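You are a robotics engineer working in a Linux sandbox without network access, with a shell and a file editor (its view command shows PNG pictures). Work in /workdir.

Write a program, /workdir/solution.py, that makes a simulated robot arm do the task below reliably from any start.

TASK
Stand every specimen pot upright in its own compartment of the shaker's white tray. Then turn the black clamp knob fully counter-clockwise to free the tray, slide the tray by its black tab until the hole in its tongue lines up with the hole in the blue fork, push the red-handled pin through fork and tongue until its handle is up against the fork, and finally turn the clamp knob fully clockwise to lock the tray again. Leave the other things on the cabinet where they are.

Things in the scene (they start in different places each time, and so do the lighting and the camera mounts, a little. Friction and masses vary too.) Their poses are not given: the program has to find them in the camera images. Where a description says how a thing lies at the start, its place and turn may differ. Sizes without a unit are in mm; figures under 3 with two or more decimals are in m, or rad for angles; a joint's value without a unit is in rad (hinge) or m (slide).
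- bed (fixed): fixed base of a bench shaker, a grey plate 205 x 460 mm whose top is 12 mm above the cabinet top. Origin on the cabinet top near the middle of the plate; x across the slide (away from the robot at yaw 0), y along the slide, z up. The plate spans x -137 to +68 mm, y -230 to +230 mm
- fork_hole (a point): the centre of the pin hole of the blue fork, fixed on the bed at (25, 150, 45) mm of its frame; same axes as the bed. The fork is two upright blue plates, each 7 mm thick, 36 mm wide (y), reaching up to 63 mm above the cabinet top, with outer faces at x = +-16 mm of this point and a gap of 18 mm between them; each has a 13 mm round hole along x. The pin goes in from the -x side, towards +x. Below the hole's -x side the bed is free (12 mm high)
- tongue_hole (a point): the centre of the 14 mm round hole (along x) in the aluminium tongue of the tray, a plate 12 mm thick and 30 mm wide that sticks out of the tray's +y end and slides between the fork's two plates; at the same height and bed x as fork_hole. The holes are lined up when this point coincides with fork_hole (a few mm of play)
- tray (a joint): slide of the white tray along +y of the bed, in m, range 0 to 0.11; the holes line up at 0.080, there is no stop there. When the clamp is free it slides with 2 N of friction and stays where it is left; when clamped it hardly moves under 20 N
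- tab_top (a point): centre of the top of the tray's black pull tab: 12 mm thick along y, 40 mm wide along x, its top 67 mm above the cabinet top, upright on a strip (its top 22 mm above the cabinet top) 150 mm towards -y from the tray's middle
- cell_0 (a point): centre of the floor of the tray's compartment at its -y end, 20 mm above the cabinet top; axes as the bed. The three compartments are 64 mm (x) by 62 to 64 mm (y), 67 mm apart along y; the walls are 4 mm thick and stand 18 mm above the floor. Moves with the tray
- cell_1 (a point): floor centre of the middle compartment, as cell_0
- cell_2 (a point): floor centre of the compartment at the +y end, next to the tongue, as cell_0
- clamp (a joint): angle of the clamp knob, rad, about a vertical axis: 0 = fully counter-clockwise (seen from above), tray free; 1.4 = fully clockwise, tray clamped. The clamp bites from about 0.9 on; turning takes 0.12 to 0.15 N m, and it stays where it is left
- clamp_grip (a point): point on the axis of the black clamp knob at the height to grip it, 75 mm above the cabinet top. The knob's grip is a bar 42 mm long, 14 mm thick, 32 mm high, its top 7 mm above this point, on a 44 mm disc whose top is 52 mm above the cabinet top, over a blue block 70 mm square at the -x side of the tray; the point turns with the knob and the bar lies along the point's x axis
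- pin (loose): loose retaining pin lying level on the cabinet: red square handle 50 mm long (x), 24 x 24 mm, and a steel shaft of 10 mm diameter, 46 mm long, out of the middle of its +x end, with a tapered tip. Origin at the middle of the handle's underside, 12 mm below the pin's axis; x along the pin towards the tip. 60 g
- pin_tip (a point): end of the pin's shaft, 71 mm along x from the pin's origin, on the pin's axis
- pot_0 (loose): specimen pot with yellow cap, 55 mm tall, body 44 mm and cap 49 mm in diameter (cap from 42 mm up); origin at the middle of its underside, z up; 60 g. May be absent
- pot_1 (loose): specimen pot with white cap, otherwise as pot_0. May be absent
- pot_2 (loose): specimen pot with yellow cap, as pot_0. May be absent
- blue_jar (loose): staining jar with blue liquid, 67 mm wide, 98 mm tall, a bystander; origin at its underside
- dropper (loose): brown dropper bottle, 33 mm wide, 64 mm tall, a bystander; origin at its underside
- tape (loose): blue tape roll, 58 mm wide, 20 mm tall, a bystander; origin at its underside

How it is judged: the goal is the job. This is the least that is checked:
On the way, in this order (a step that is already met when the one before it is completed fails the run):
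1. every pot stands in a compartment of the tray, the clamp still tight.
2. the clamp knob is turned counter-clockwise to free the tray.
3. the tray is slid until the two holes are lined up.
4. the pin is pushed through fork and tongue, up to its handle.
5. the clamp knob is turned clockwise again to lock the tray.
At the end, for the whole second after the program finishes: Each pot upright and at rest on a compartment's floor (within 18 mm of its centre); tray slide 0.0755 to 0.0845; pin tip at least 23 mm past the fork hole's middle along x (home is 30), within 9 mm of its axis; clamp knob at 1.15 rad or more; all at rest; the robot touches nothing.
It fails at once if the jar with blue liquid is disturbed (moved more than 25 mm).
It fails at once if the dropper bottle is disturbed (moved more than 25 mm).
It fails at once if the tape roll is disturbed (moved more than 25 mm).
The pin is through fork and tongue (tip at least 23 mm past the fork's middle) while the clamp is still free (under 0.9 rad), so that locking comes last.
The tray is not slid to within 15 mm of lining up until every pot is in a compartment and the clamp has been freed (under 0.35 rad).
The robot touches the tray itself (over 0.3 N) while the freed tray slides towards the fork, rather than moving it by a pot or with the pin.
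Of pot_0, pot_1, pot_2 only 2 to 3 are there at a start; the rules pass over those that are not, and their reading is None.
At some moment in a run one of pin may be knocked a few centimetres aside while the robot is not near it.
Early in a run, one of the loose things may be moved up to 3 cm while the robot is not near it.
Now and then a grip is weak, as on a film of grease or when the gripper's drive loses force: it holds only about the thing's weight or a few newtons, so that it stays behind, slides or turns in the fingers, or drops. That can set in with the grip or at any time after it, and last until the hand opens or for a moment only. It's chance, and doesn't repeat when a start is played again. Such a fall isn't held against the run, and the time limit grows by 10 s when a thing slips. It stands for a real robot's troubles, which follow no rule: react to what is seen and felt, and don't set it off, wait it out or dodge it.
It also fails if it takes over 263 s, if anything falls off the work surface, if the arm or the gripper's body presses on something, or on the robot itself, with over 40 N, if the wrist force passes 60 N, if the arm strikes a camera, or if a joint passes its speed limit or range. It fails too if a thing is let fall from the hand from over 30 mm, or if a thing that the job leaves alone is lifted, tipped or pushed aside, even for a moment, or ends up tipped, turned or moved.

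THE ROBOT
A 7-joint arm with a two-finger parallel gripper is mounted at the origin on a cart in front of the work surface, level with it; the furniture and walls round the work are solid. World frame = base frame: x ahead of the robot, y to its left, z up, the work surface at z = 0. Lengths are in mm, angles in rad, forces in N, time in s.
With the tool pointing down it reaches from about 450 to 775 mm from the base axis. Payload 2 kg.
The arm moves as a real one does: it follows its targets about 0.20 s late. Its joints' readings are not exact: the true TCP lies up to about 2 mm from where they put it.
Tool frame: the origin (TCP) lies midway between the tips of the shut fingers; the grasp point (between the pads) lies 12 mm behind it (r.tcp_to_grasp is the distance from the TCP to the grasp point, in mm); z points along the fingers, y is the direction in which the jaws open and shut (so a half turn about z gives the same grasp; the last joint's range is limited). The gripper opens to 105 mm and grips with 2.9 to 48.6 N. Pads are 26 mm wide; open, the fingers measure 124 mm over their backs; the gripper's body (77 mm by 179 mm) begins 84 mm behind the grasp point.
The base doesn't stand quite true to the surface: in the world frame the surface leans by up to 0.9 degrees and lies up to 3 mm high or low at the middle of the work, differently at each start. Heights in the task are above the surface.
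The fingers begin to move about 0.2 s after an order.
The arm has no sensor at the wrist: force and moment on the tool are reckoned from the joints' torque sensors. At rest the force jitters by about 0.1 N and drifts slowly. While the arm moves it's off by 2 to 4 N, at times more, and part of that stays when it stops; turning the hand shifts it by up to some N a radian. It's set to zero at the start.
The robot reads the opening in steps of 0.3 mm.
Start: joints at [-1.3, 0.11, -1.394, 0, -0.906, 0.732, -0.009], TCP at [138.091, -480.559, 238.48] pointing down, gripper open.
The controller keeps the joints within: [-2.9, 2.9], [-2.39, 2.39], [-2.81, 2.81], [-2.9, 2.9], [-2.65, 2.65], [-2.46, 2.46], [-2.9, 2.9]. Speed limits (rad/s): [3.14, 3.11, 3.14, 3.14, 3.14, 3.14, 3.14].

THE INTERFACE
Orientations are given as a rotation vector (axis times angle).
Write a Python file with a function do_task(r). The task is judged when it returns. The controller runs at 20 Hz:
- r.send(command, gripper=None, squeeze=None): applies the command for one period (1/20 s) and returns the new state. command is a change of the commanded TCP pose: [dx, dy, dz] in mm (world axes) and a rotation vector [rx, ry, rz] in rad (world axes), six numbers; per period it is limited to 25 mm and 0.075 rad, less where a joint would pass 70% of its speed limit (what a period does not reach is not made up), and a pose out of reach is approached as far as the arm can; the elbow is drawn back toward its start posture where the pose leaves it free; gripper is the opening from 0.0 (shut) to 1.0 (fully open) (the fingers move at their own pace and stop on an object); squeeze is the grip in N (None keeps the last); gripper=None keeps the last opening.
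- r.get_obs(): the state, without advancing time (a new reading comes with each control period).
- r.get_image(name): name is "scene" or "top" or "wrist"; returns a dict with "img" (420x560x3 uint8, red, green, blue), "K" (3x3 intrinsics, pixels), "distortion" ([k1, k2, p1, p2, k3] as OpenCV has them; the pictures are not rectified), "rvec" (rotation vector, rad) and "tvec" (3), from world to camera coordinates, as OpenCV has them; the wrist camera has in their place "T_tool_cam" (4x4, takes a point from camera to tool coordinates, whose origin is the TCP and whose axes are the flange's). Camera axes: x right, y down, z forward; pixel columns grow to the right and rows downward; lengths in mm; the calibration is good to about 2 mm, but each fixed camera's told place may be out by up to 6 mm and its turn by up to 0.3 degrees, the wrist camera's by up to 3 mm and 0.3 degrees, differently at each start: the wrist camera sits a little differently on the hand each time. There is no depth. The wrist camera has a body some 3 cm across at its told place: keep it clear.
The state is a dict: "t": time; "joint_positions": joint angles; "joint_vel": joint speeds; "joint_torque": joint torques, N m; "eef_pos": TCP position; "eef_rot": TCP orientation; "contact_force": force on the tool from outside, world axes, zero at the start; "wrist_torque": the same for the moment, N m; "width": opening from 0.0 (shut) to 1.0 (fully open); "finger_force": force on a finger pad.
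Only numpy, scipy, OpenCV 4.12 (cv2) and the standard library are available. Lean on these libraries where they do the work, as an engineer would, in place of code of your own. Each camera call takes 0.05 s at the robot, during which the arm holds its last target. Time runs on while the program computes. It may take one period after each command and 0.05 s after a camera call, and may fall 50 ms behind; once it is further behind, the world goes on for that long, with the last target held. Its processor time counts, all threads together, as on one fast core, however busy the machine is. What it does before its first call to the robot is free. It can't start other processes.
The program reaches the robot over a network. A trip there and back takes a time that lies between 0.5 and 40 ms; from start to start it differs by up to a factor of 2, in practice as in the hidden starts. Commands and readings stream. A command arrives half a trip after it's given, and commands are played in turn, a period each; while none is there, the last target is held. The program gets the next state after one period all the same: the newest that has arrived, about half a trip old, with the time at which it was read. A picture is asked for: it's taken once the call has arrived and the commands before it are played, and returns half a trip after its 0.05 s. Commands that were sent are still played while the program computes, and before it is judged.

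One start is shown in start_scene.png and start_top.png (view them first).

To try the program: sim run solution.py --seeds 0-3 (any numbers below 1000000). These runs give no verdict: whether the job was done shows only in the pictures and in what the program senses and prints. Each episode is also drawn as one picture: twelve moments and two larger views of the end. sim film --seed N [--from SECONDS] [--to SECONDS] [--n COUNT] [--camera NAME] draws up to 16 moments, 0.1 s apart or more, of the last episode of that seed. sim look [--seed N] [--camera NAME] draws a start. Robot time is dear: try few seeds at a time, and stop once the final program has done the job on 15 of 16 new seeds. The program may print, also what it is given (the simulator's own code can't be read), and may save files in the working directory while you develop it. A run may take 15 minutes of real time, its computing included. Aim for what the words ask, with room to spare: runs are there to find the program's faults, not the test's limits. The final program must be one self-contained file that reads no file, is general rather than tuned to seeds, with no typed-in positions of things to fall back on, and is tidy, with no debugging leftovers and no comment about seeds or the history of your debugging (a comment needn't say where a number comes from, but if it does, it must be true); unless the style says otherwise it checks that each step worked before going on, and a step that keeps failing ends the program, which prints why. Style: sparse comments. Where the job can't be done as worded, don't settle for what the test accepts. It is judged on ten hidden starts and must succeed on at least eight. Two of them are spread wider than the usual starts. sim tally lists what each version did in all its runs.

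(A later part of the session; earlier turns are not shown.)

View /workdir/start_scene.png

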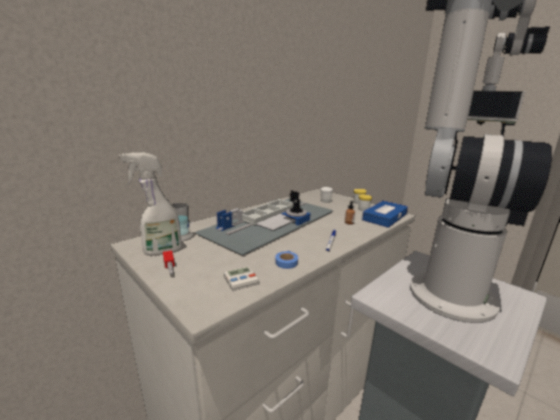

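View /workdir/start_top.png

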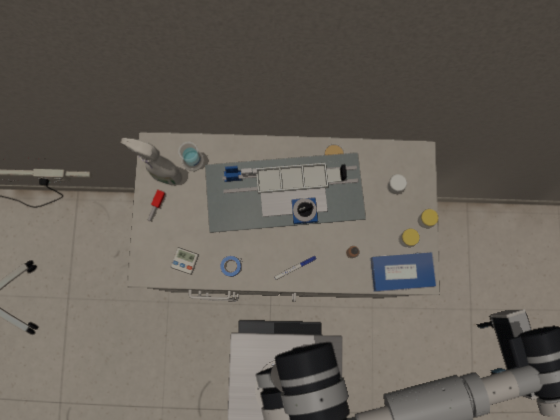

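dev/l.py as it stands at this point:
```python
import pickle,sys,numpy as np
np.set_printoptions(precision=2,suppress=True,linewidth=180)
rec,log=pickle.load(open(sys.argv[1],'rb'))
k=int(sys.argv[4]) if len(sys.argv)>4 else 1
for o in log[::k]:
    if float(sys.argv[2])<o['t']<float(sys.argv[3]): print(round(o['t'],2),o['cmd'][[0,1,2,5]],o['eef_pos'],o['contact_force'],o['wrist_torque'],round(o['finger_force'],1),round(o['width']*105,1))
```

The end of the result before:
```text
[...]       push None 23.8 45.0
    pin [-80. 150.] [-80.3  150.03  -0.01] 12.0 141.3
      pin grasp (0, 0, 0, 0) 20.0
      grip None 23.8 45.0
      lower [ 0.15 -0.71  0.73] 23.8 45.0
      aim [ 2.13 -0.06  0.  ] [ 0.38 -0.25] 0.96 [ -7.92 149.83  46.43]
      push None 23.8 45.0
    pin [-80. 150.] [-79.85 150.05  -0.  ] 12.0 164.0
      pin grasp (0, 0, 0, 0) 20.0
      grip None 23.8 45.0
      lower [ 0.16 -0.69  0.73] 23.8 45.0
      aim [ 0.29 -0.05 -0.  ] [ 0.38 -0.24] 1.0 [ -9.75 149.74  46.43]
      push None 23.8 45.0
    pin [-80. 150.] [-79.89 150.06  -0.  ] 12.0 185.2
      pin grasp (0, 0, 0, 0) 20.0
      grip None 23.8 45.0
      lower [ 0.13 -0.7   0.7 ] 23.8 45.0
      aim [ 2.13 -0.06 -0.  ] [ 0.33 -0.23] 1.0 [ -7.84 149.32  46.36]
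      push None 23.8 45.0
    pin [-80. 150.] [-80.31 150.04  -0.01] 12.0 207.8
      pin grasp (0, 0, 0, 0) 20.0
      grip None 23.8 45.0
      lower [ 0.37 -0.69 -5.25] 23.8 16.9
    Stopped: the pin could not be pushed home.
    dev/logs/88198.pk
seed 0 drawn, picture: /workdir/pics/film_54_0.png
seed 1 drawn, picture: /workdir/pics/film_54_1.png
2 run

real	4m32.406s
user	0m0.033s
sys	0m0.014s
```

```bash
cd /workdir; python3 dev/l.py dev/logs/88198.pk 82.5 90 2; echo; python3 dev/l.py dev/logs/88198.pk 36 43 3;  python3 dev/l.py dev/logs/51336.pk 35.5 38 2; echo;  python3 dev/l.py dev/logs/88198.pk 210 217 4
```

```text
82.58 [0. 0. 0. 0.] [473.93 131.34  40.37] [ 0.83  4.29 -1.8 ] [ 0.07 -0.12 -0.37] 45.0 23.8
82.67 [0. 0. 0. 0.] [473.99 131.36  40.6 ] [ 0.96  4.54 -1.59] [ 0.07 -0.09 -0.39] 45.0 23.8
82.83 [-0.87  0.15  0.02  0.  ] [474.04 131.38  40.82] [ 1.12  4.76 -1.15] [ 0.1  -0.06 -0.41] 45.0 23.8
82.93 [0. 0. 0. 0.] [474.14 131.41  41.32] [ 1.41  4.71 -1.96] [ 0.08 -0.13 -0.42] 45.0 23.8
83.03 [0. 0. 0. 0.] [474.42 131.49  42.2 ] [ 1.7   4.77 -2.08] [ 0.07 -0.15 -0.43] 45.0 23.8
83.13 [0. 0. 0. 0.] [474.57 131.52  42.69] [ 2.55  4.89 -1.78] [ 0.08 -0.15 -0.45] 45.0 23.8
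83.23 [0. 0. 0. 0.] [474.6  131.52  42.79] [ 2.7   4.93 -2.15] [ 0.08 -0.19 -0.45] 45.0 23.8
83.33 [0. 0. 0. 0.] [474.1  131.39  42.44] [ 1.76  4.67 -2.25] [ 0.07 -0.17 -0.43] 45.0 23.8
83.43 [0. 0. 0. 0.] [473.11 131.15  41.75] [ 1.67  4.87 -2.42] [ 0.07 -0.17 -0.44] 45.0 23.8
83.53 [0. 0. 0. 0.] [472.61 131.01  41.37] [ 1.52  5.05 -2.59] [ 0.07 -0.19 -0.45] 45.0 23.8
83.63 [0. 0. 0. 0.] [472.38 130.93  41.21] [ 1.25  5.17 -2.36] [ 0.08 -0.16 -0.43] 45.0 23.8
83.73 [0. 0. 0. 0.] [472.23 130.88  41.1 ] [ 1.29  4.89 -2.3 ] [ 0.08 -0.17 -0.43] 45.0 23.8
83.83 [0. 0. 0. 0.] [472.15 130.91  41.04] [ 1.32  4.99 -2.38] [ 0.08 -0.18 -0.43] 45.0 23.8
83.93 [0. 0. 0. 0.] [472.1  130.87  41.01] [ 1.51  4.85 -2.34] [ 0.07 -0.17 -0.44] 45.0 23.8
84.03 [0. 0. 0. 0.] [472.05 130.87  40.98] [ 1.62  4.84 -2.16] [ 0.08 -0.16 -0.43] 45.0 23.8
84.13 [0. 0. 0. 0.] [472.3  130.93  40.94] [ 1.37  5.05 -2.15] [ 0.09 -0.16 -0.43] 45.0 23.8
84.23 [0. 0. 0. 0.] [472.31 131.01  40.95] [ 1.36  5.01 -1.81] [ 0.08 -0.13 -0.44] 45.0 23.8
84.33 [0. 0. 0. 0.] [472.17 131.43  40.93] [ 1.55  5.02 -2.08] [ 0.09 -0.15 -0.44] 45.0 23.8
84.43 [0. 0. 0. 0.] [472.05 132.    40.96] [ 1.71  4.64 -1.39] [ 0.1  -0.1  -0.41] 45.0 23.8
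84.53 [0. 0. 0. 0.] [472.   132.1   40.94] [ 1.6   4.55 -1.73] [ 0.07 -0.12 -0.4 ] 45.0 23.8
84.63 [ 0.6   0.02 -0.01  0.  ] [472.   132.12  40.93] [ 1.59  4.48 -1.7 ] [ 0.07 -0.13 -0.4 ] 45.0 23.8
84.73 [ 0.6   0.02 -0.01  0.  ] [472.   132.11  40.95] [ 1.49  4.49 -1.72] [ 0.08 -0.12 -0.39] 45.0 23.8
84.83 [ 0.6   0.02 -0.01  0.  ] [472.01 132.09  40.94] [ 1.48  4.54 -1.75] [ 0.06 -0.13 -0.4 ] 45.0 23.8
84.93 [ 0.6   0.02 -0.01  0.  ] [472.37 132.21  41.1 ] [ 1.21  4.58 -1.19] [ 0.08 -0.05 -0.41] 45.0 23.8
85.03 [ 0.6   0.02 -0.01  0.  ] [474.39 132.74  41.36] [ 2.14  4.92 -0.78] [ 0.1  -0.07 -0.45] 45.0 23.8
85.13 [ 0.6   0.02 -0.01  0.  ] [475.61 133.08  41.16] [ 2.03  4.62 -0.94] [ 0.09 -0.07 -0.42] 45.0 23.8
85.23 [ 0.6   0.02 -0.01  0.  ] [477.28 133.51  40.9 ] [ 1.66  5.42 -0.99] [ 0.12 -0.07 -0.47] 45.0 23.8
85.33 [ 0.6   0.02 -0.01  0.  ] [478.61 133.86  40.79] [ 0.92  4.97 -0.56] [ 0.11 -0.02 -0.43] 45.0 23.8
85.43 [ 0.6   0.02 -0.01  0.  ] [479.93 134.03  40.75] [ 0.55  4.39 -0.57] [ 0.1   0.01 -0.37] 45.0 23.8
85.53 [ 0.6   0.02 -0.01  0.  ] [481.38 133.52  40.74] [ 1.05  4.56 -0.61] [ 0.09 -0.02 -0.39] 45.0 23.8
85.63 [ 0.6   0.02 -0.01  0.  ] [482.76 133.02  40.7 ] [ 0.33  4.78 -1.18] [ 0.08 -0.06 -0.4 ] 45.0 23.8
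85.73 [ 0.6   0.02 -0.01  0.  ] [484.1  132.75  40.7 ] [ 0.43  5.   -1.2 ] [ 0.1  -0.05 -0.41] 45.0 23.8
85.83 [ 0.6   0.02 -0.01  0.  ] [485.36 132.64  40.67] [ 0.28  4.67 -1.19] [ 0.09 -0.05 -0.39] 45.0 23.8
85.93 [ 0.6   0.02 -0.01  0.  ] [486.6  132.6   40.65] [ 0.51  5.28 -1.02] [ 0.11 -0.04 -0.44] 45.0 23.8
86.03 [ 0.6   0.02 -0.01  0.  ] [487.83 132.62  40.64] [ 0.69  4.67 -0.54] [ 0.11 -0.01 -0.39] 45.0 23.8
86.13 [ 0.6   0.02 -0.01  0.  ] [489.02 132.64  40.61] [ 0.59  4.89 -0.39] [ 0.1   0.01 -0.41] 45.0 23.8
86.23 [ 0.6   0.02 -0.01  0.  ] [490.2  132.7   40.58] [0.44 5.04 0.15] [ 0.13  0.06 -0.42] 45.0 23.8
86.33 [ 0.6   0.02 -0.01  0.  ] [491.43 132.72  40.56] [ 1.01  5.42 -0.82] [ 0.11 -0.04 -0.47] 45.0 23.8
86.43 [ 0.6   0.02 -0.01  0.  ] [492.6  132.76  40.53] [ 0.25  5.11 -0.36] [ 0.12  0.01 -0.41] 45.0 23.8
86.53 [ 0.6   0.02 -0.01  0.  ] [493.81 132.79  40.49] [-0.22  4.5  -0.8 ] [ 0.1  -0.01 -0.36] 45.0 23.8
86.63 [ 0.6   0.02 -0.01  0.  ] [495.01 132.84  40.47] [ 0.27  3.81 -1.44] [ 0.07 -0.07 -0.31] 45.0 23.8
86.73 [ 0.6   0.02 -0.01  0.  ] [496.2  132.88  40.44] [ 0.29  4.16 -0.84] [ 0.09 -0.02 -0.34] 45.0 23.8
86.83 [ 0.6   0.02 -0.01  0.  ] [497.41 132.92  40.44] [ 1.15  4.19 -1.16] [ 0.09 -0.08 -0.36] 45.0 23.8
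86.93 [ 0.6   0.02 -0.01  0.  ] [498.61 132.97  40.4 ] [ 0.68  4.33 -1.25] [ 0.08 -0.07 -0.37] 45.0 23.8
87.03 [ 0.6   0.02 -0.01  0.  ] [499.78 132.99  40.36] [ 0.75  4.04 -1.15] [ 0.08 -0.07 -0.33] 45.0 23.8
87.13 [ 0.6   0.02 -0.01  0.  ] [500.98 133.05  40.34] [ 0.59  3.46 -0.86] [ 0.08 -0.03 -0.29] 45.0 23.8
87.23 [ 0.6   0.02 -0.01 -0.  ] [502.2  133.06  40.3 ] [-0.    4.04 -0.02] [ 0.11  0.05 -0.33] 45.0 23.8
87.33 [ 0.6   0.02 -0.01  0.  ] [503.4  133.12  40.29] [-0.15  4.15  0.07] [ 0.12  0.06 -0.33] 45.0 23.8
87.43 [ 0.6   0.02 -0.01  0.  ] [504.59 133.14  40.27] [0.55 4.37 0.48] [ 0.15  0.1  -0.35] 45.0 23.8
87.53 [ 0.6   0.02 -0.01  0.  ] [505.91 132.74  40.25] [ 0.85  4.69 -0.26] [ 0.11  0.   -0.4 ] 45.0 23.8
87.63 [ 0.6   0.02 -0.01  0.  ] [507.12 132.78  40.22] [1.69 4.91 0.33] [ 0.12  0.05 -0.43] 45.0 23.8
87.73 [ 0.6   0.02 -0.01  0.  ] [508.29 132.82  40.18] [ 1.07  5.44 -0.41] [ 0.12 -0.   -0.47] 45.0 23.8
87.83 [ 0.6   0.02 -0.01  0.  ] [509.49 132.85  40.16] [0.6  5.43 0.32] [ 0.14  0.06 -0.45] 45.0 23.8
87.93 [ 0.6   0.02 -0.01  0.  ] [510.7  132.89  40.13] [-0.03  4.92  0.34] [ 0.13  0.09 -0.4 ] 45.0 23.8
88.03 [ 0.6   0.02 -0.01  0.  ] [511.87 132.94  40.1 ] [ 0.3   4.76 -0.97] [ 0.09 -0.04 -0.39] 45.0 23.8
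88.13 [ 0.6   0.02 -0.01  0.  ] [513.09 132.97  40.08] [ 0.49  5.03 -0.74] [ 0.11 -0.03 -0.43] 45.0 23.8
88.23 [ 0.6   0.02 -0.01  0.  ] [514.3  133.02  40.07] [ 1.54  5.29 -0.74] [ 0.12 -0.04 -0.46] 45.0 23.8
88.33 [ 0.6   0.02 -0.01  0.  ] [515.48 133.05  40.03] [ 1.28  5.15 -0.76] [ 0.12 -0.05 -0.45] 45.0 23.8
88.43 [ 0.6   0.02 -0.01  0.  ] [516.68 133.09  40.  ] [ 1.03  4.33 -0.42] [ 0.1  -0.01 -0.38] 45.0 23.8
88.53 [ 0.6   0.02 -0.01  0.  ] [517.88 133.15  39.99] [ 1.41  5.03 -0.33] [ 0.11 -0.   -0.44] 45.0 23.8
88.63 [ 0.6   0.02 -0.01  0.  ] [519.1  133.19  39.96] [ 1.21  5.37 -0.72] [ 0.12 -0.02 -0.46] 45.0 23.8
88.73 [ 0.6   0.02 -0.01  0.  ] [520.31 133.22  39.95] [ 0.77  5.64 -0.12] [ 0.14  0.02 -0.48] 45.0 23.8
88.83 [ 0.6   0.02 -0.01  0.  ] [521.48 133.25  39.89] [ 0.93  4.91 -0.67] [ 0.11 -0.03 -0.42] 45.0 23.8
88.93 [ 0.6   0.02 -0.01  0.  ] [522.66 133.3   39.87] [ 0.93  4.6  -0.34] [ 0.11 -0.01 -0.4 ] 45.0 23.8
89.03 [ 0.6   0.02 -0.01  0.  ] [523.87 133.35  39.85] [ 0.68  4.85 -0.54] [ 0.11 -0.01 -0.41] 45.0 23.8
89.13 [ 0.6   0.02 -0.01  0.  ] [525.09 133.38  39.81] [ 0.67  4.52 -0.39] [ 0.1   0.01 -0.38] 45.0 23.8
89.23 [ 0.6   0.02 -0.01  0.  ] [526.25 133.41  39.78] [ 0.47  4.58 -0.29] [ 0.1   0.02 -0.38] 45.0 23.8
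89.33 [ 0.6   0.02 -0.01  0.  ] [527.48 133.45  39.76] [1.42 4.73 0.14] [ 0.13  0.03 -0.4 ] 45.0 23.8
89.43 [0. 0. 0. 0.] [527.72 133.32  39.55] [-1.79  5.17  0.87] [ 0.13  0.6  -0.47] 45.0 23.8
89.53 [0. 0. 0. 0.] [527.71 133.2   39.2 ] [-4.14  5.04  1.34] [ 0.11  1.06 -0.48] 45.0 23.8
89.63 [0. 0. 0. 0.] [527.69 133.15  39.02] [-4.7   5.06  1.34] [ 0.1   1.22 -0.49] 45.0 23.8
89.73 [-0.18 -0.01  0.    0.  ] [527.7  133.13  39.02] [-5.07  5.14  1.53] [ 0.11  1.31 -0.49] 45.0 23.8
89.83 [-0.83 -0.02  0.02 -0.  ] [527.68 133.16  39.  ] [-5.22  5.09  1.51] [ 0.09  1.32 -0.51] 45.0 23.8
89.93 [-1.39 -0.04  0.03 -0.  ] [527.68 133.15  39.  ] [-5.23  5.09  1.51] [ 0.1   1.31 -0.5 ] 45.0 23.8

36.1 [-0.06 -0.   -2.5   0.  ] [ 492.53 -368.12   65.35] [ 1.13  5.02 -0.64] [ 0.09 -0.09 -0.43] 0.0 68.0
36.25 [-0.06 -0.   -2.5  -0.  ] [ 492.48 -368.05   58.02] [0.62 5.09 0.39] [ 0.12  0.01 -0.42] 0.0 68.0
36.4 [-0.06 -0.   -2.5   0.  ] [ 492.65 -367.68   50.6 ] [1.8  4.26 0.45] [ 0.1  -0.02 -0.36] 0.0 68.0
36.55 [-0.06 -0.   -2.5   0.  ] [ 492.61 -367.52   43.13] [ 2.15  4.65 -0.8 ] [ 0.09 -0.13 -0.43] 0.0 68.0
36.7 [0. 0. 0. 0.] [ 492.32 -367.26   36.28] [1.69 4.22 0.93] [ 0.12  0.05 -0.37] 0.0 68.0
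36.85 [0. 0. 0. 0.] [ 492.34 -367.3    33.96] [1.45 4.09 0.33] [ 0.1  -0.   -0.36] 0.0 68.0
37.0 [0. 0. 0. 0.] [ 492.6  -367.46   33.76] [1.41 3.71 0.71] [ 0.1   0.02 -0.34] 0.0 68.0
37.15 [0. 0. 0. 0.] [ 492.62 -367.47   33.62] [1.54 3.85 0.61] [ 0.08  0.02 -0.35] 0.0 58.4
37.3 [0. 0. 0. 0.] [ 492.65 -367.47   33.57] [1.66 3.94 1.28] [ 0.13 -0.04 -0.33] 20.0 47.9
37.45 [0.02 0.   1.04 0.  ] [ 492.67 -367.52   33.58] [1.72 3.95 1.21] [ 0.13 -0.03 -0.34] 20.0 47.9
37.6 [ 0.13  0.    5.95 -0.  ] [ 492.66 -367.5    33.56] [1.75 3.97 1.22] [ 0.13 -0.03 -0.34] 20.0 47.9
37.75 [ 0.19  0.    8.4  -0.  ] [ 489.74 -365.39   37.76] [ 1.28  4.22 -1.47] [ 0.11  0.01 -0.35] 20.0 47.9
37.9 [ 0.19  0.    8.4  -0.  ] [ 491.99 -367.12   61.65] [ 2.27  5.21 -1.15] [ 0.1  -0.11 -0.48] 20.0 47.9
38.05 [ 0.13  0.    5.95 -0.  ] [ 493.71 -368.49   89.  ] [ 1.92  5.   -0.81] [ 0.1  -0.09 -0.46] 20.0 47.9
38.2 [0.02 0.   1.04 0.  ] [ 494.19 -368.9   110.96] [ 2.02  4.05 -1.26] [ 0.07 -0.14 -0.37] 20.0 47.9
38.35 [0. 0. 0. 0.] [ 494.28 -368.98  122.67] [ 2.37  3.38 -1.01] [ 0.04 -0.13 -0.33] 20.0 47.9
38.5 [ 0.5   2.81 -0.01 -0.  ] [ 493.52 -368.43  125.02] [ 1.89  3.75 -1.33] [ 0.07 -0.11 -0.35] 20.0 47.9
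38.65 [ 1.02  5.67 -0.03 -0.  ] [ 494.66 -366.51  127.8 ] [ 2.87  4.14 -0.08] [ 0.05 -0.06 -0.44] 20.0 47.9
38.8 [ 1.43  7.98 -0.04 -0.  ] [ 496.99 -353.74  128.42] [1.83 4.27 0.08] [ 0.08  0.01 -0.42] 20.0 47.9
38.95 [ 1.74  9.74 -0.04 -0.  ] [ 500.36 -333.03  127.04] [ 1.94  3.63 -0.54] [ 0.07 -0.03 -0.35] 20.0 46.5
39.1 [ 1.96 10.94 -0.05 -0.  ] [ 505.47 -306.53  126.63] [1.17 5.17 0.23] [ 0.11  0.03 -0.46] 20.0 46.5
39.25 [ 2.07 11.58 -0.05 -0.  ] [ 510.99 -276.17  126.49] [ 1.47  4.61 -0.73] [ 0.09 -0.05 -0.42] 20.0 46.5
39.4 [ 2.09 11.68 -0.05 -0.  ] [ 516.98 -242.97  126.42] [ 0.41  3.1  -1.11] [ 0.05 -0.05 -0.26] 20.0 46.5
39.55 [ 2.01 11.21 -0.05 -0.  ] [ 523.17 -208.4   126.3 ] [ 1.18  3.82 -0.46] [ 0.08 -0.02 -0.32] 20.0 46.5
39.7 [ 1.83 10.2  -0.05 -0.  ] [ 529.19 -174.1   126.14] [ 1.01  4.25 -0.27] [ 0.1   0.   -0.35] 20.0 46.5
39.85 [ 1.55  8.63 -0.04 -0.  ] [ 534.86 -141.74  125.99] [ 0.13  3.9  -0.31] [ 0.1   0.01 -0.31] 20.0 46.5
40.0 [ 1.16  6.5  -0.03 -0.  ] [ 539.79 -113.    125.83] [ 1.69  4.84 -1.56] [ 0.1  -0.11 -0.41] 20.0 46.5
40.15 [ 0.68  3.82 -0.02 -0.  ] [543.88 -89.67 125.73] [ 2.22  5.07 -0.13] [ 0.13 -0.04 -0.42] 20.0 46.5
40.3 [ 0.11  0.59 -0.   -0.  ] [546.27 -73.63 125.68] [ 1.59  4.41 -1.32] [ 0.11 -0.1  -0.36] 20.0 46.5
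40.45 [-0.09 -0.   -4.29 -0.  ] [547.27 -65.98 125.72] [ 1.55  4.87 -0.01] [ 0.13  0.   -0.41] 20.0 46.5
40.6 [-0.14 -0.   -6.12 -0.  ] [548.57 -64.39 121.51] [2.08 5.21 0.89] [ 0.13  0.02 -0.45] 20.0 46.5
40.75 [-0.09 -0.   -4.29 -0.  ] [547.96 -63.99 105.08] [ 1.42  4.39 -0.66] [ 0.09 -0.04 -0.4 ] 20.0 46.5
40.9 [0. 0. 0. 0.] [546.94 -63.67  88.91] [2.95 4.75 0.17] [ 0.11  0.02 -0.44] 20.0 46.5
41.05 [0. 0. 0. 0.] [546.94 -63.54  81.81] [ 1.9   4.91 -0.41] [ 0.11 -0.02 -0.45] 20.0 46.5
41.2 [0. 0. 0. 0.] [547.71 -63.54  80.81] [1.83 4.39 0.16] [ 0.11  0.01 -0.39] 20.0 46.5
41.35 [0. 0. 0. 0.] [547.8  -63.52  80.47] [1.56 4.94 0.26] [ 0.12  0.02 -0.43] 20.0 46.5
41.5 [-0.04 -0.   -1.75 -0.  ] [547.89 -63.51  79.77] [1.26 5.15 0.65] [ 0.13  0.06 -0.44] 20.0 46.5
41.65 [-0.04 -0.   -1.75 -0.  ] [547.71 -63.49  76.05] [1.08 4.47 0.55] [ 0.13  0.06 -0.39] 20.0 46.5
41.8 [-0.04 -0.   -1.75 -0.  ] [547.38 -63.45  70.9 ] [1.68 3.4  0.75] [ 0.1   0.06 -0.3 ] 20.0 46.5
41.95 [-0.04 -0.   -1.75 -0.  ] [547.28 -63.44  65.74] [ 1.69  5.15 -0.32] [ 0.11 -0.02 -0.46] 20.0 46.5
42.1 [0. 0. 0. 0.] [547.08 -63.43  60.8 ] [1.72 4.6  0.06] [ 0.11  0.01 -0.41] 20.0 46.5
42.25 [0. 0. 0. 0.] [546.98 -63.4   58.56] [ 0.87  4.22 -0.03] [ 0.1   0.03 -0.36] 20.0 46.5
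42.4 [0. 0. 0. 0.] [547.24 -63.43  58.3 ] [1.12 4.6  0.17] [ 0.12  0.02 -0.4 ] 20.0 46.5
42.55 [-0.01 -0.   -0.6  -0.  ] [547.24 -63.43  58.17] [ 1.21  4.72 -0.08] [ 0.11  0.01 -0.41] 20.0 46.5
42.7 [-0.01 -0.   -0.6   0.  ] [547.27 -63.43  57.25] [ 0.98  4.71 -0.72] [ 0.1  -0.03 -0.4 ] 20.0 46.5
42.85 [-0.01 -0.   -0.6  -0.  ] [547.09 -63.4   55.52] [ 0.05  3.85 -0.81] [ 0.08 -0.03 -0.33] 20.0 46.5
35.52 [-0.02  0.02 -2.5   0.  ] [ 459.86 -335.64   57.53] [-5.64 -2.76  0.42] [-0.5   0.99 -0.19] 0.0 68.0
35.62 [-0.02  0.02 -2.5   0.  ] [ 459.85 -335.64   52.62] [-5.45 -1.76 -0.04] [-0.31  0.94 -0.2 ] 0.0 68.0
35.73 [-0.02  0.02 -2.5   0.  ] [ 459.81 -335.56   47.65] [-6.19 -1.67  0.61] [-0.34  1.09 -0.24] 0.0 68.0
35.83 [-0.02  0.02 -2.5   0.  ] [ 459.77 -335.53   42.68] [-7.22 -2.12  0.79] [-0.42  1.25 -0.27] 0.0 68.0
35.92 [0. 0. 0. 0.] [ 459.66 -335.44   37.77] [-5.81 -2.29  0.63] [-0.43  1.01 -0.2 ] 0.0 68.0
36.02 [0. 0. 0. 0.] [ 459.34 -335.2    34.49] [-5.3  -2.26  1.95] [-0.48  0.95 -0.19] 0.0 68.0
36.12 [0. 0. 0. 0.] [ 459.78 -334.98   33.48] [-4.93 -1.77  1.18] [-0.37  0.88 -0.17] 0.0 68.0
36.23 [0. 0. 0. 0.] [ 460.02 -335.12   33.32] [-4.37 -1.43  1.05] [-0.3   0.78 -0.16] 0.0 68.0
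36.33 [0. 0. 0. 0.] [ 460.06 -335.15   33.25] [-4.75 -1.41  0.76] [-0.28  0.83 -0.18] 0.0 68.0
36.42 [0. 0. 0. 0.] [ 460.04 -335.14   33.15] [-5.1  -1.54  0.64] [-0.31  0.89 -0.18] 0.0 58.4
36.52 [0. 0. 0. 0.] [ 460.02 -335.14   33.05] [-5.21 -1.57  1.32] [-0.33  0.91 -0.19] 20.0 47.3
36.62 [0. 0. 0. 0.] [ 460.04 -335.15   33.08] [-5.27 -1.54  1.3 ] [-0.33  0.92 -0.19] 20.0 47.3
36.73 [ 0.01 -0.01  1.04  0.  ] [ 460.03 -335.13   33.05] [-5.1  -1.34  0.65] [-0.27  0.89 -0.19] 3.6 47.6
36.83 [ 0.04 -0.04  4.59  0.  ] [ 460.03 -335.13   33.07] [-5.03 -1.32  0.68] [-0.28  0.89 -0.2 ] 3.0 47.6
36.92 [ 0.07 -0.07  7.04  0.  ] [ 460.   -335.12   33.07] [-4.51 -1.69  0.12] [-0.29  0.82 -0.19] 3.0 47.6
37.02 [ 0.08 -0.08  8.4   0.  ] [ 457.27 -333.04   37.88] [-6.13 -1.15 -3.21] [-0.15  0.97 -0.21] 3.0 47.3
37.12 [ 0.08 -0.08  8.67  0.  ] [ 458.42 -333.92   52.56] [-5.22 -2.15 -0.01] [-0.41  0.9  -0.17] 2.8 46.8
37.23 [ 0.07 -0.08  7.86  0.  ] [ 460.33 -335.32   70.95] [-5.71 -2.28 -0.11] [-0.39  0.98 -0.21] 0.0 13.6
37.33 [ 0.06 -0.06  5.95  0.  ] [ 461.12 -335.88   88.62] [-5.14 -1.8  -1.2 ] [-0.25  0.87 -0.19] 0.0 1.7
37.42 [ 0.03 -0.03  2.95  0.  ] [ 461.45 -336.13  104.06] [-4.76 -2.47 -0.02] [-0.42  0.82 -0.16] 0.0 0.6
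37.52 [0. 0. 0. 0.] [ 461.65 -336.26  115.78] [-5.76 -1.76 -0.13] [-0.28  0.98 -0.21] 0.0 0.6
37.62 [0. 0. 0. 0.] [ 461.6  -336.24  122.18] [-5.36 -2.78 -1.22] [-0.41  0.88 -0.18] 0.0 0.6
37.73 [0. 0. 0. 0.] [ 461.12 -335.86  124.27] [-6.38 -2.61 -0.01] [-0.44  1.09 -0.23] 0.0 0.6
37.83 [0. 0. 0. 0.] [ 460.79 -335.63  124.83] [-5.99 -2.22 -0.24] [-0.39  1.02 -0.22] 0.0 0.6
37.92 [0. 0. 0. 0.] [ 460.74 -335.58  125.17] [-6.   -2.21 -0.23] [-0.37  1.03 -0.22] 0.0 9.9

210.04 [-0.04 -0.   -1.75  0.  ] [464.22 131.5   51.3 ] [1.55 4.96 0.39] [ 0.11 -0.02 -0.43] 0.0 38.0
210.24 [-0.04 -0.   -1.75  0.  ] [463.72 131.37  44.65] [2.15 4.45 0.95] [ 0.12  0.03 -0.41] 0.0 38.0
210.44 [-0.04 -0.   -1.75  0.  ] [463.62 131.33  37.78] [1.25 5.36 0.58] [ 0.13  0.02 -0.45] 0.0 38.0
210.64 [-0.04 -0.   -1.75  0.  ] [463.5  131.27  30.83] [2.78 3.88 1.4 ] [ 0.11  0.04 -0.37] 0.0 38.0
210.84 [0. 0. 0. 0.] [463.37 131.23  23.85] [0.93 4.9  0.45] [ 0.12  0.01 -0.42] 0.0 38.0
211.04 [0. 0. 0. 0.] [463.02 131.13  19.41] [0.71 5.53 0.35] [ 0.14  0.01 -0.45] 0.0 38.0
211.24 [0. 0. 0. 0.] [463.36 131.21  19.01] [0.79 4.96 0.55] [ 0.12  0.02 -0.41] 0.0 38.0
211.44 [0. 0. 0. 0.] [463.33 131.2   18.88] [0.81 4.98 0.47] [ 0.12  0.03 -0.41] 0.0 35.2
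211.64 [0. 0. 0. 0.] [463.33 131.2   18.86] [0.55 4.91 0.63] [ 0.1   0.02 -0.42] 45.0 23.8
211.84 [0.1  0.   4.72 0.  ] [463.3  131.19  18.85] [0.54 4.86 0.66] [ 0.1   0.03 -0.42] 13.8 23.8
212.04 [0.1  0.   4.72 0.  ] [460.11 130.38  27.44] [ 0.63  5.24 -1.17] [ 0.12  0.01 -0.45] 13.8 23.8
212.24 [0. 0. 0. 0.] [464.44 131.26  49.87] [ 1.76  4.27 -1.51] [ 0.05 -0.15 -0.38] 13.8 23.8
212.44 [0.06 0.   2.57 0.  ] [464.39 131.13  57.46] [ 1.56  4.97 -0.85] [ 0.11 -0.06 -0.44] 13.8 23.8
212.64 [0.1  0.   4.42 0.  ] [463.53 130.9   63.8 ] [ 1.42  5.09 -1.61] [ 0.1  -0.08 -0.45] 13.8 23.8
212.84 [ 0.76  0.02 -0.02  0.  ] [465.07 131.32  79.48] [ 1.21  4.15 -1.11] [ 0.08 -0.09 -0.37] 13.8 23.8
213.04 [ 1.91  0.05 -0.04  0.  ] [467.49 131.99  87.34] [ 1.94  4.33 -0.55] [ 0.1  -0.01 -0.41] 13.8 23.8
213.24 [-0.09 -0.   -3.94 -0.  ] [472.85 131.72  88.  ] [ 2.47  4.57 -0.51] [ 0.1  -0.08 -0.42] 13.8 23.8
213.44 [-0.13 -0.   -5.94 -0.  ] [476.54 131.99  79.7 ] [2.56 5.31 0.32] [ 0.14 -0.06 -0.47] 13.8 23.8
213.64 [-0.06 -0.   -2.61 -0.  ] [474.87 131.47  57.1 ] [ 0.65  5.06 -1.09] [ 0.11 -0.02 -0.43] 13.8 23.8
213.84 [0. 0. 0. 0.] [473.5  131.1   41.69] [ 1.93  4.87 -0.87] [ 0.11 -0.03 -0.43] 13.8 23.8
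214.04 [0. 0. 0. 0.] [474.28 131.31  39.39] [ 2.56  4.63 -0.22] [ 0.11 -0.03 -0.43] 13.8 23.8
214.24 [-0.02 -0.   -0.7  -0.  ] [474.24 131.29  38.92] [ 2.4   4.52 -0.32] [ 0.11 -0.03 -0.42] 13.8 23.8
214.44 [-0.02 -0.   -0.7  -0.  ] [474.21 131.29  37.66] [2.34 5.17 0.17] [ 0.13  0.01 -0.48] 13.8 23.8
214.64 [-0.02 -0.   -0.7  -0.  ] [473.98 131.22  34.93] [2.01 5.23 0.01] [ 0.13  0.   -0.47] 13.8 23.8
214.84 [-0.02 -0.   -0.7   0.  ] [473.93 131.19  32.17] [0.66 4.62 0.17] [ 0.11  0.05 -0.4 ] 13.8 23.8
215.04 [-0.02 -0.   -0.7  -0.  ] [473.87 131.17  29.37] [2.86 4.06 0.24] [ 0.11 -0.01 -0.39] 13.8 23.8
215.24 [-0.02 -0.   -0.7  -0.  ] [473.83 131.17  26.6 ] [1.17 4.19 0.48] [ 0.11  0.08 -0.37] 13.8 23.8
215.44 [-0.02 -0.   -0.7  -0.  ] [473.77 131.16  23.8 ] [ 1.71  4.16 -0.24] [ 0.09 -0.01 -0.37] 13.8 23.8
215.64 [-0.02 -0.   -0.7  -0.  ] [473.72 131.14  20.99] [ 2.36  4.4  -0.22] [ 0.1  -0.02 -0.4 ] 13.8 23.8
215.84 [-0.02 -0.   -0.7   0.  ] [473.71 131.12  18.29] [1.78 3.88 1.59] [ 0.03 -0.   -0.39] 13.8 23.8
216.04 [-0.02 -0.   -0.7  -0.  ] [473.87 131.15  15.63] [2.17 3.02 1.32] [-0.01 -0.06 -0.33] 13.8 23.8
216.24 [0. 0. 0. 0.] [473.77 131.12  12.7 ] [1.07 4.7  5.75] [ 0.21 -0.   -0.41] 16.3 23.8
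216.44 [0. 0. 0. 0.] [474.59 131.63  12.65] [ 0.35  4.44 13.19] [ 0.11  0.04 -0.39] 13.9 23.8
216.64 [0. 0. 0. 0.] [474.57 131.45  12.65] [ 1.46 -2.66 14.34] [-1.27 -0.11 -0.38] 7.0 36.0
216.84 [0. 0. 0. 0.] [474.57 131.43  12.64] [ 1.43 -2.87 14.49] [-1.31 -0.11 -0.38] 7.0 37.7
```

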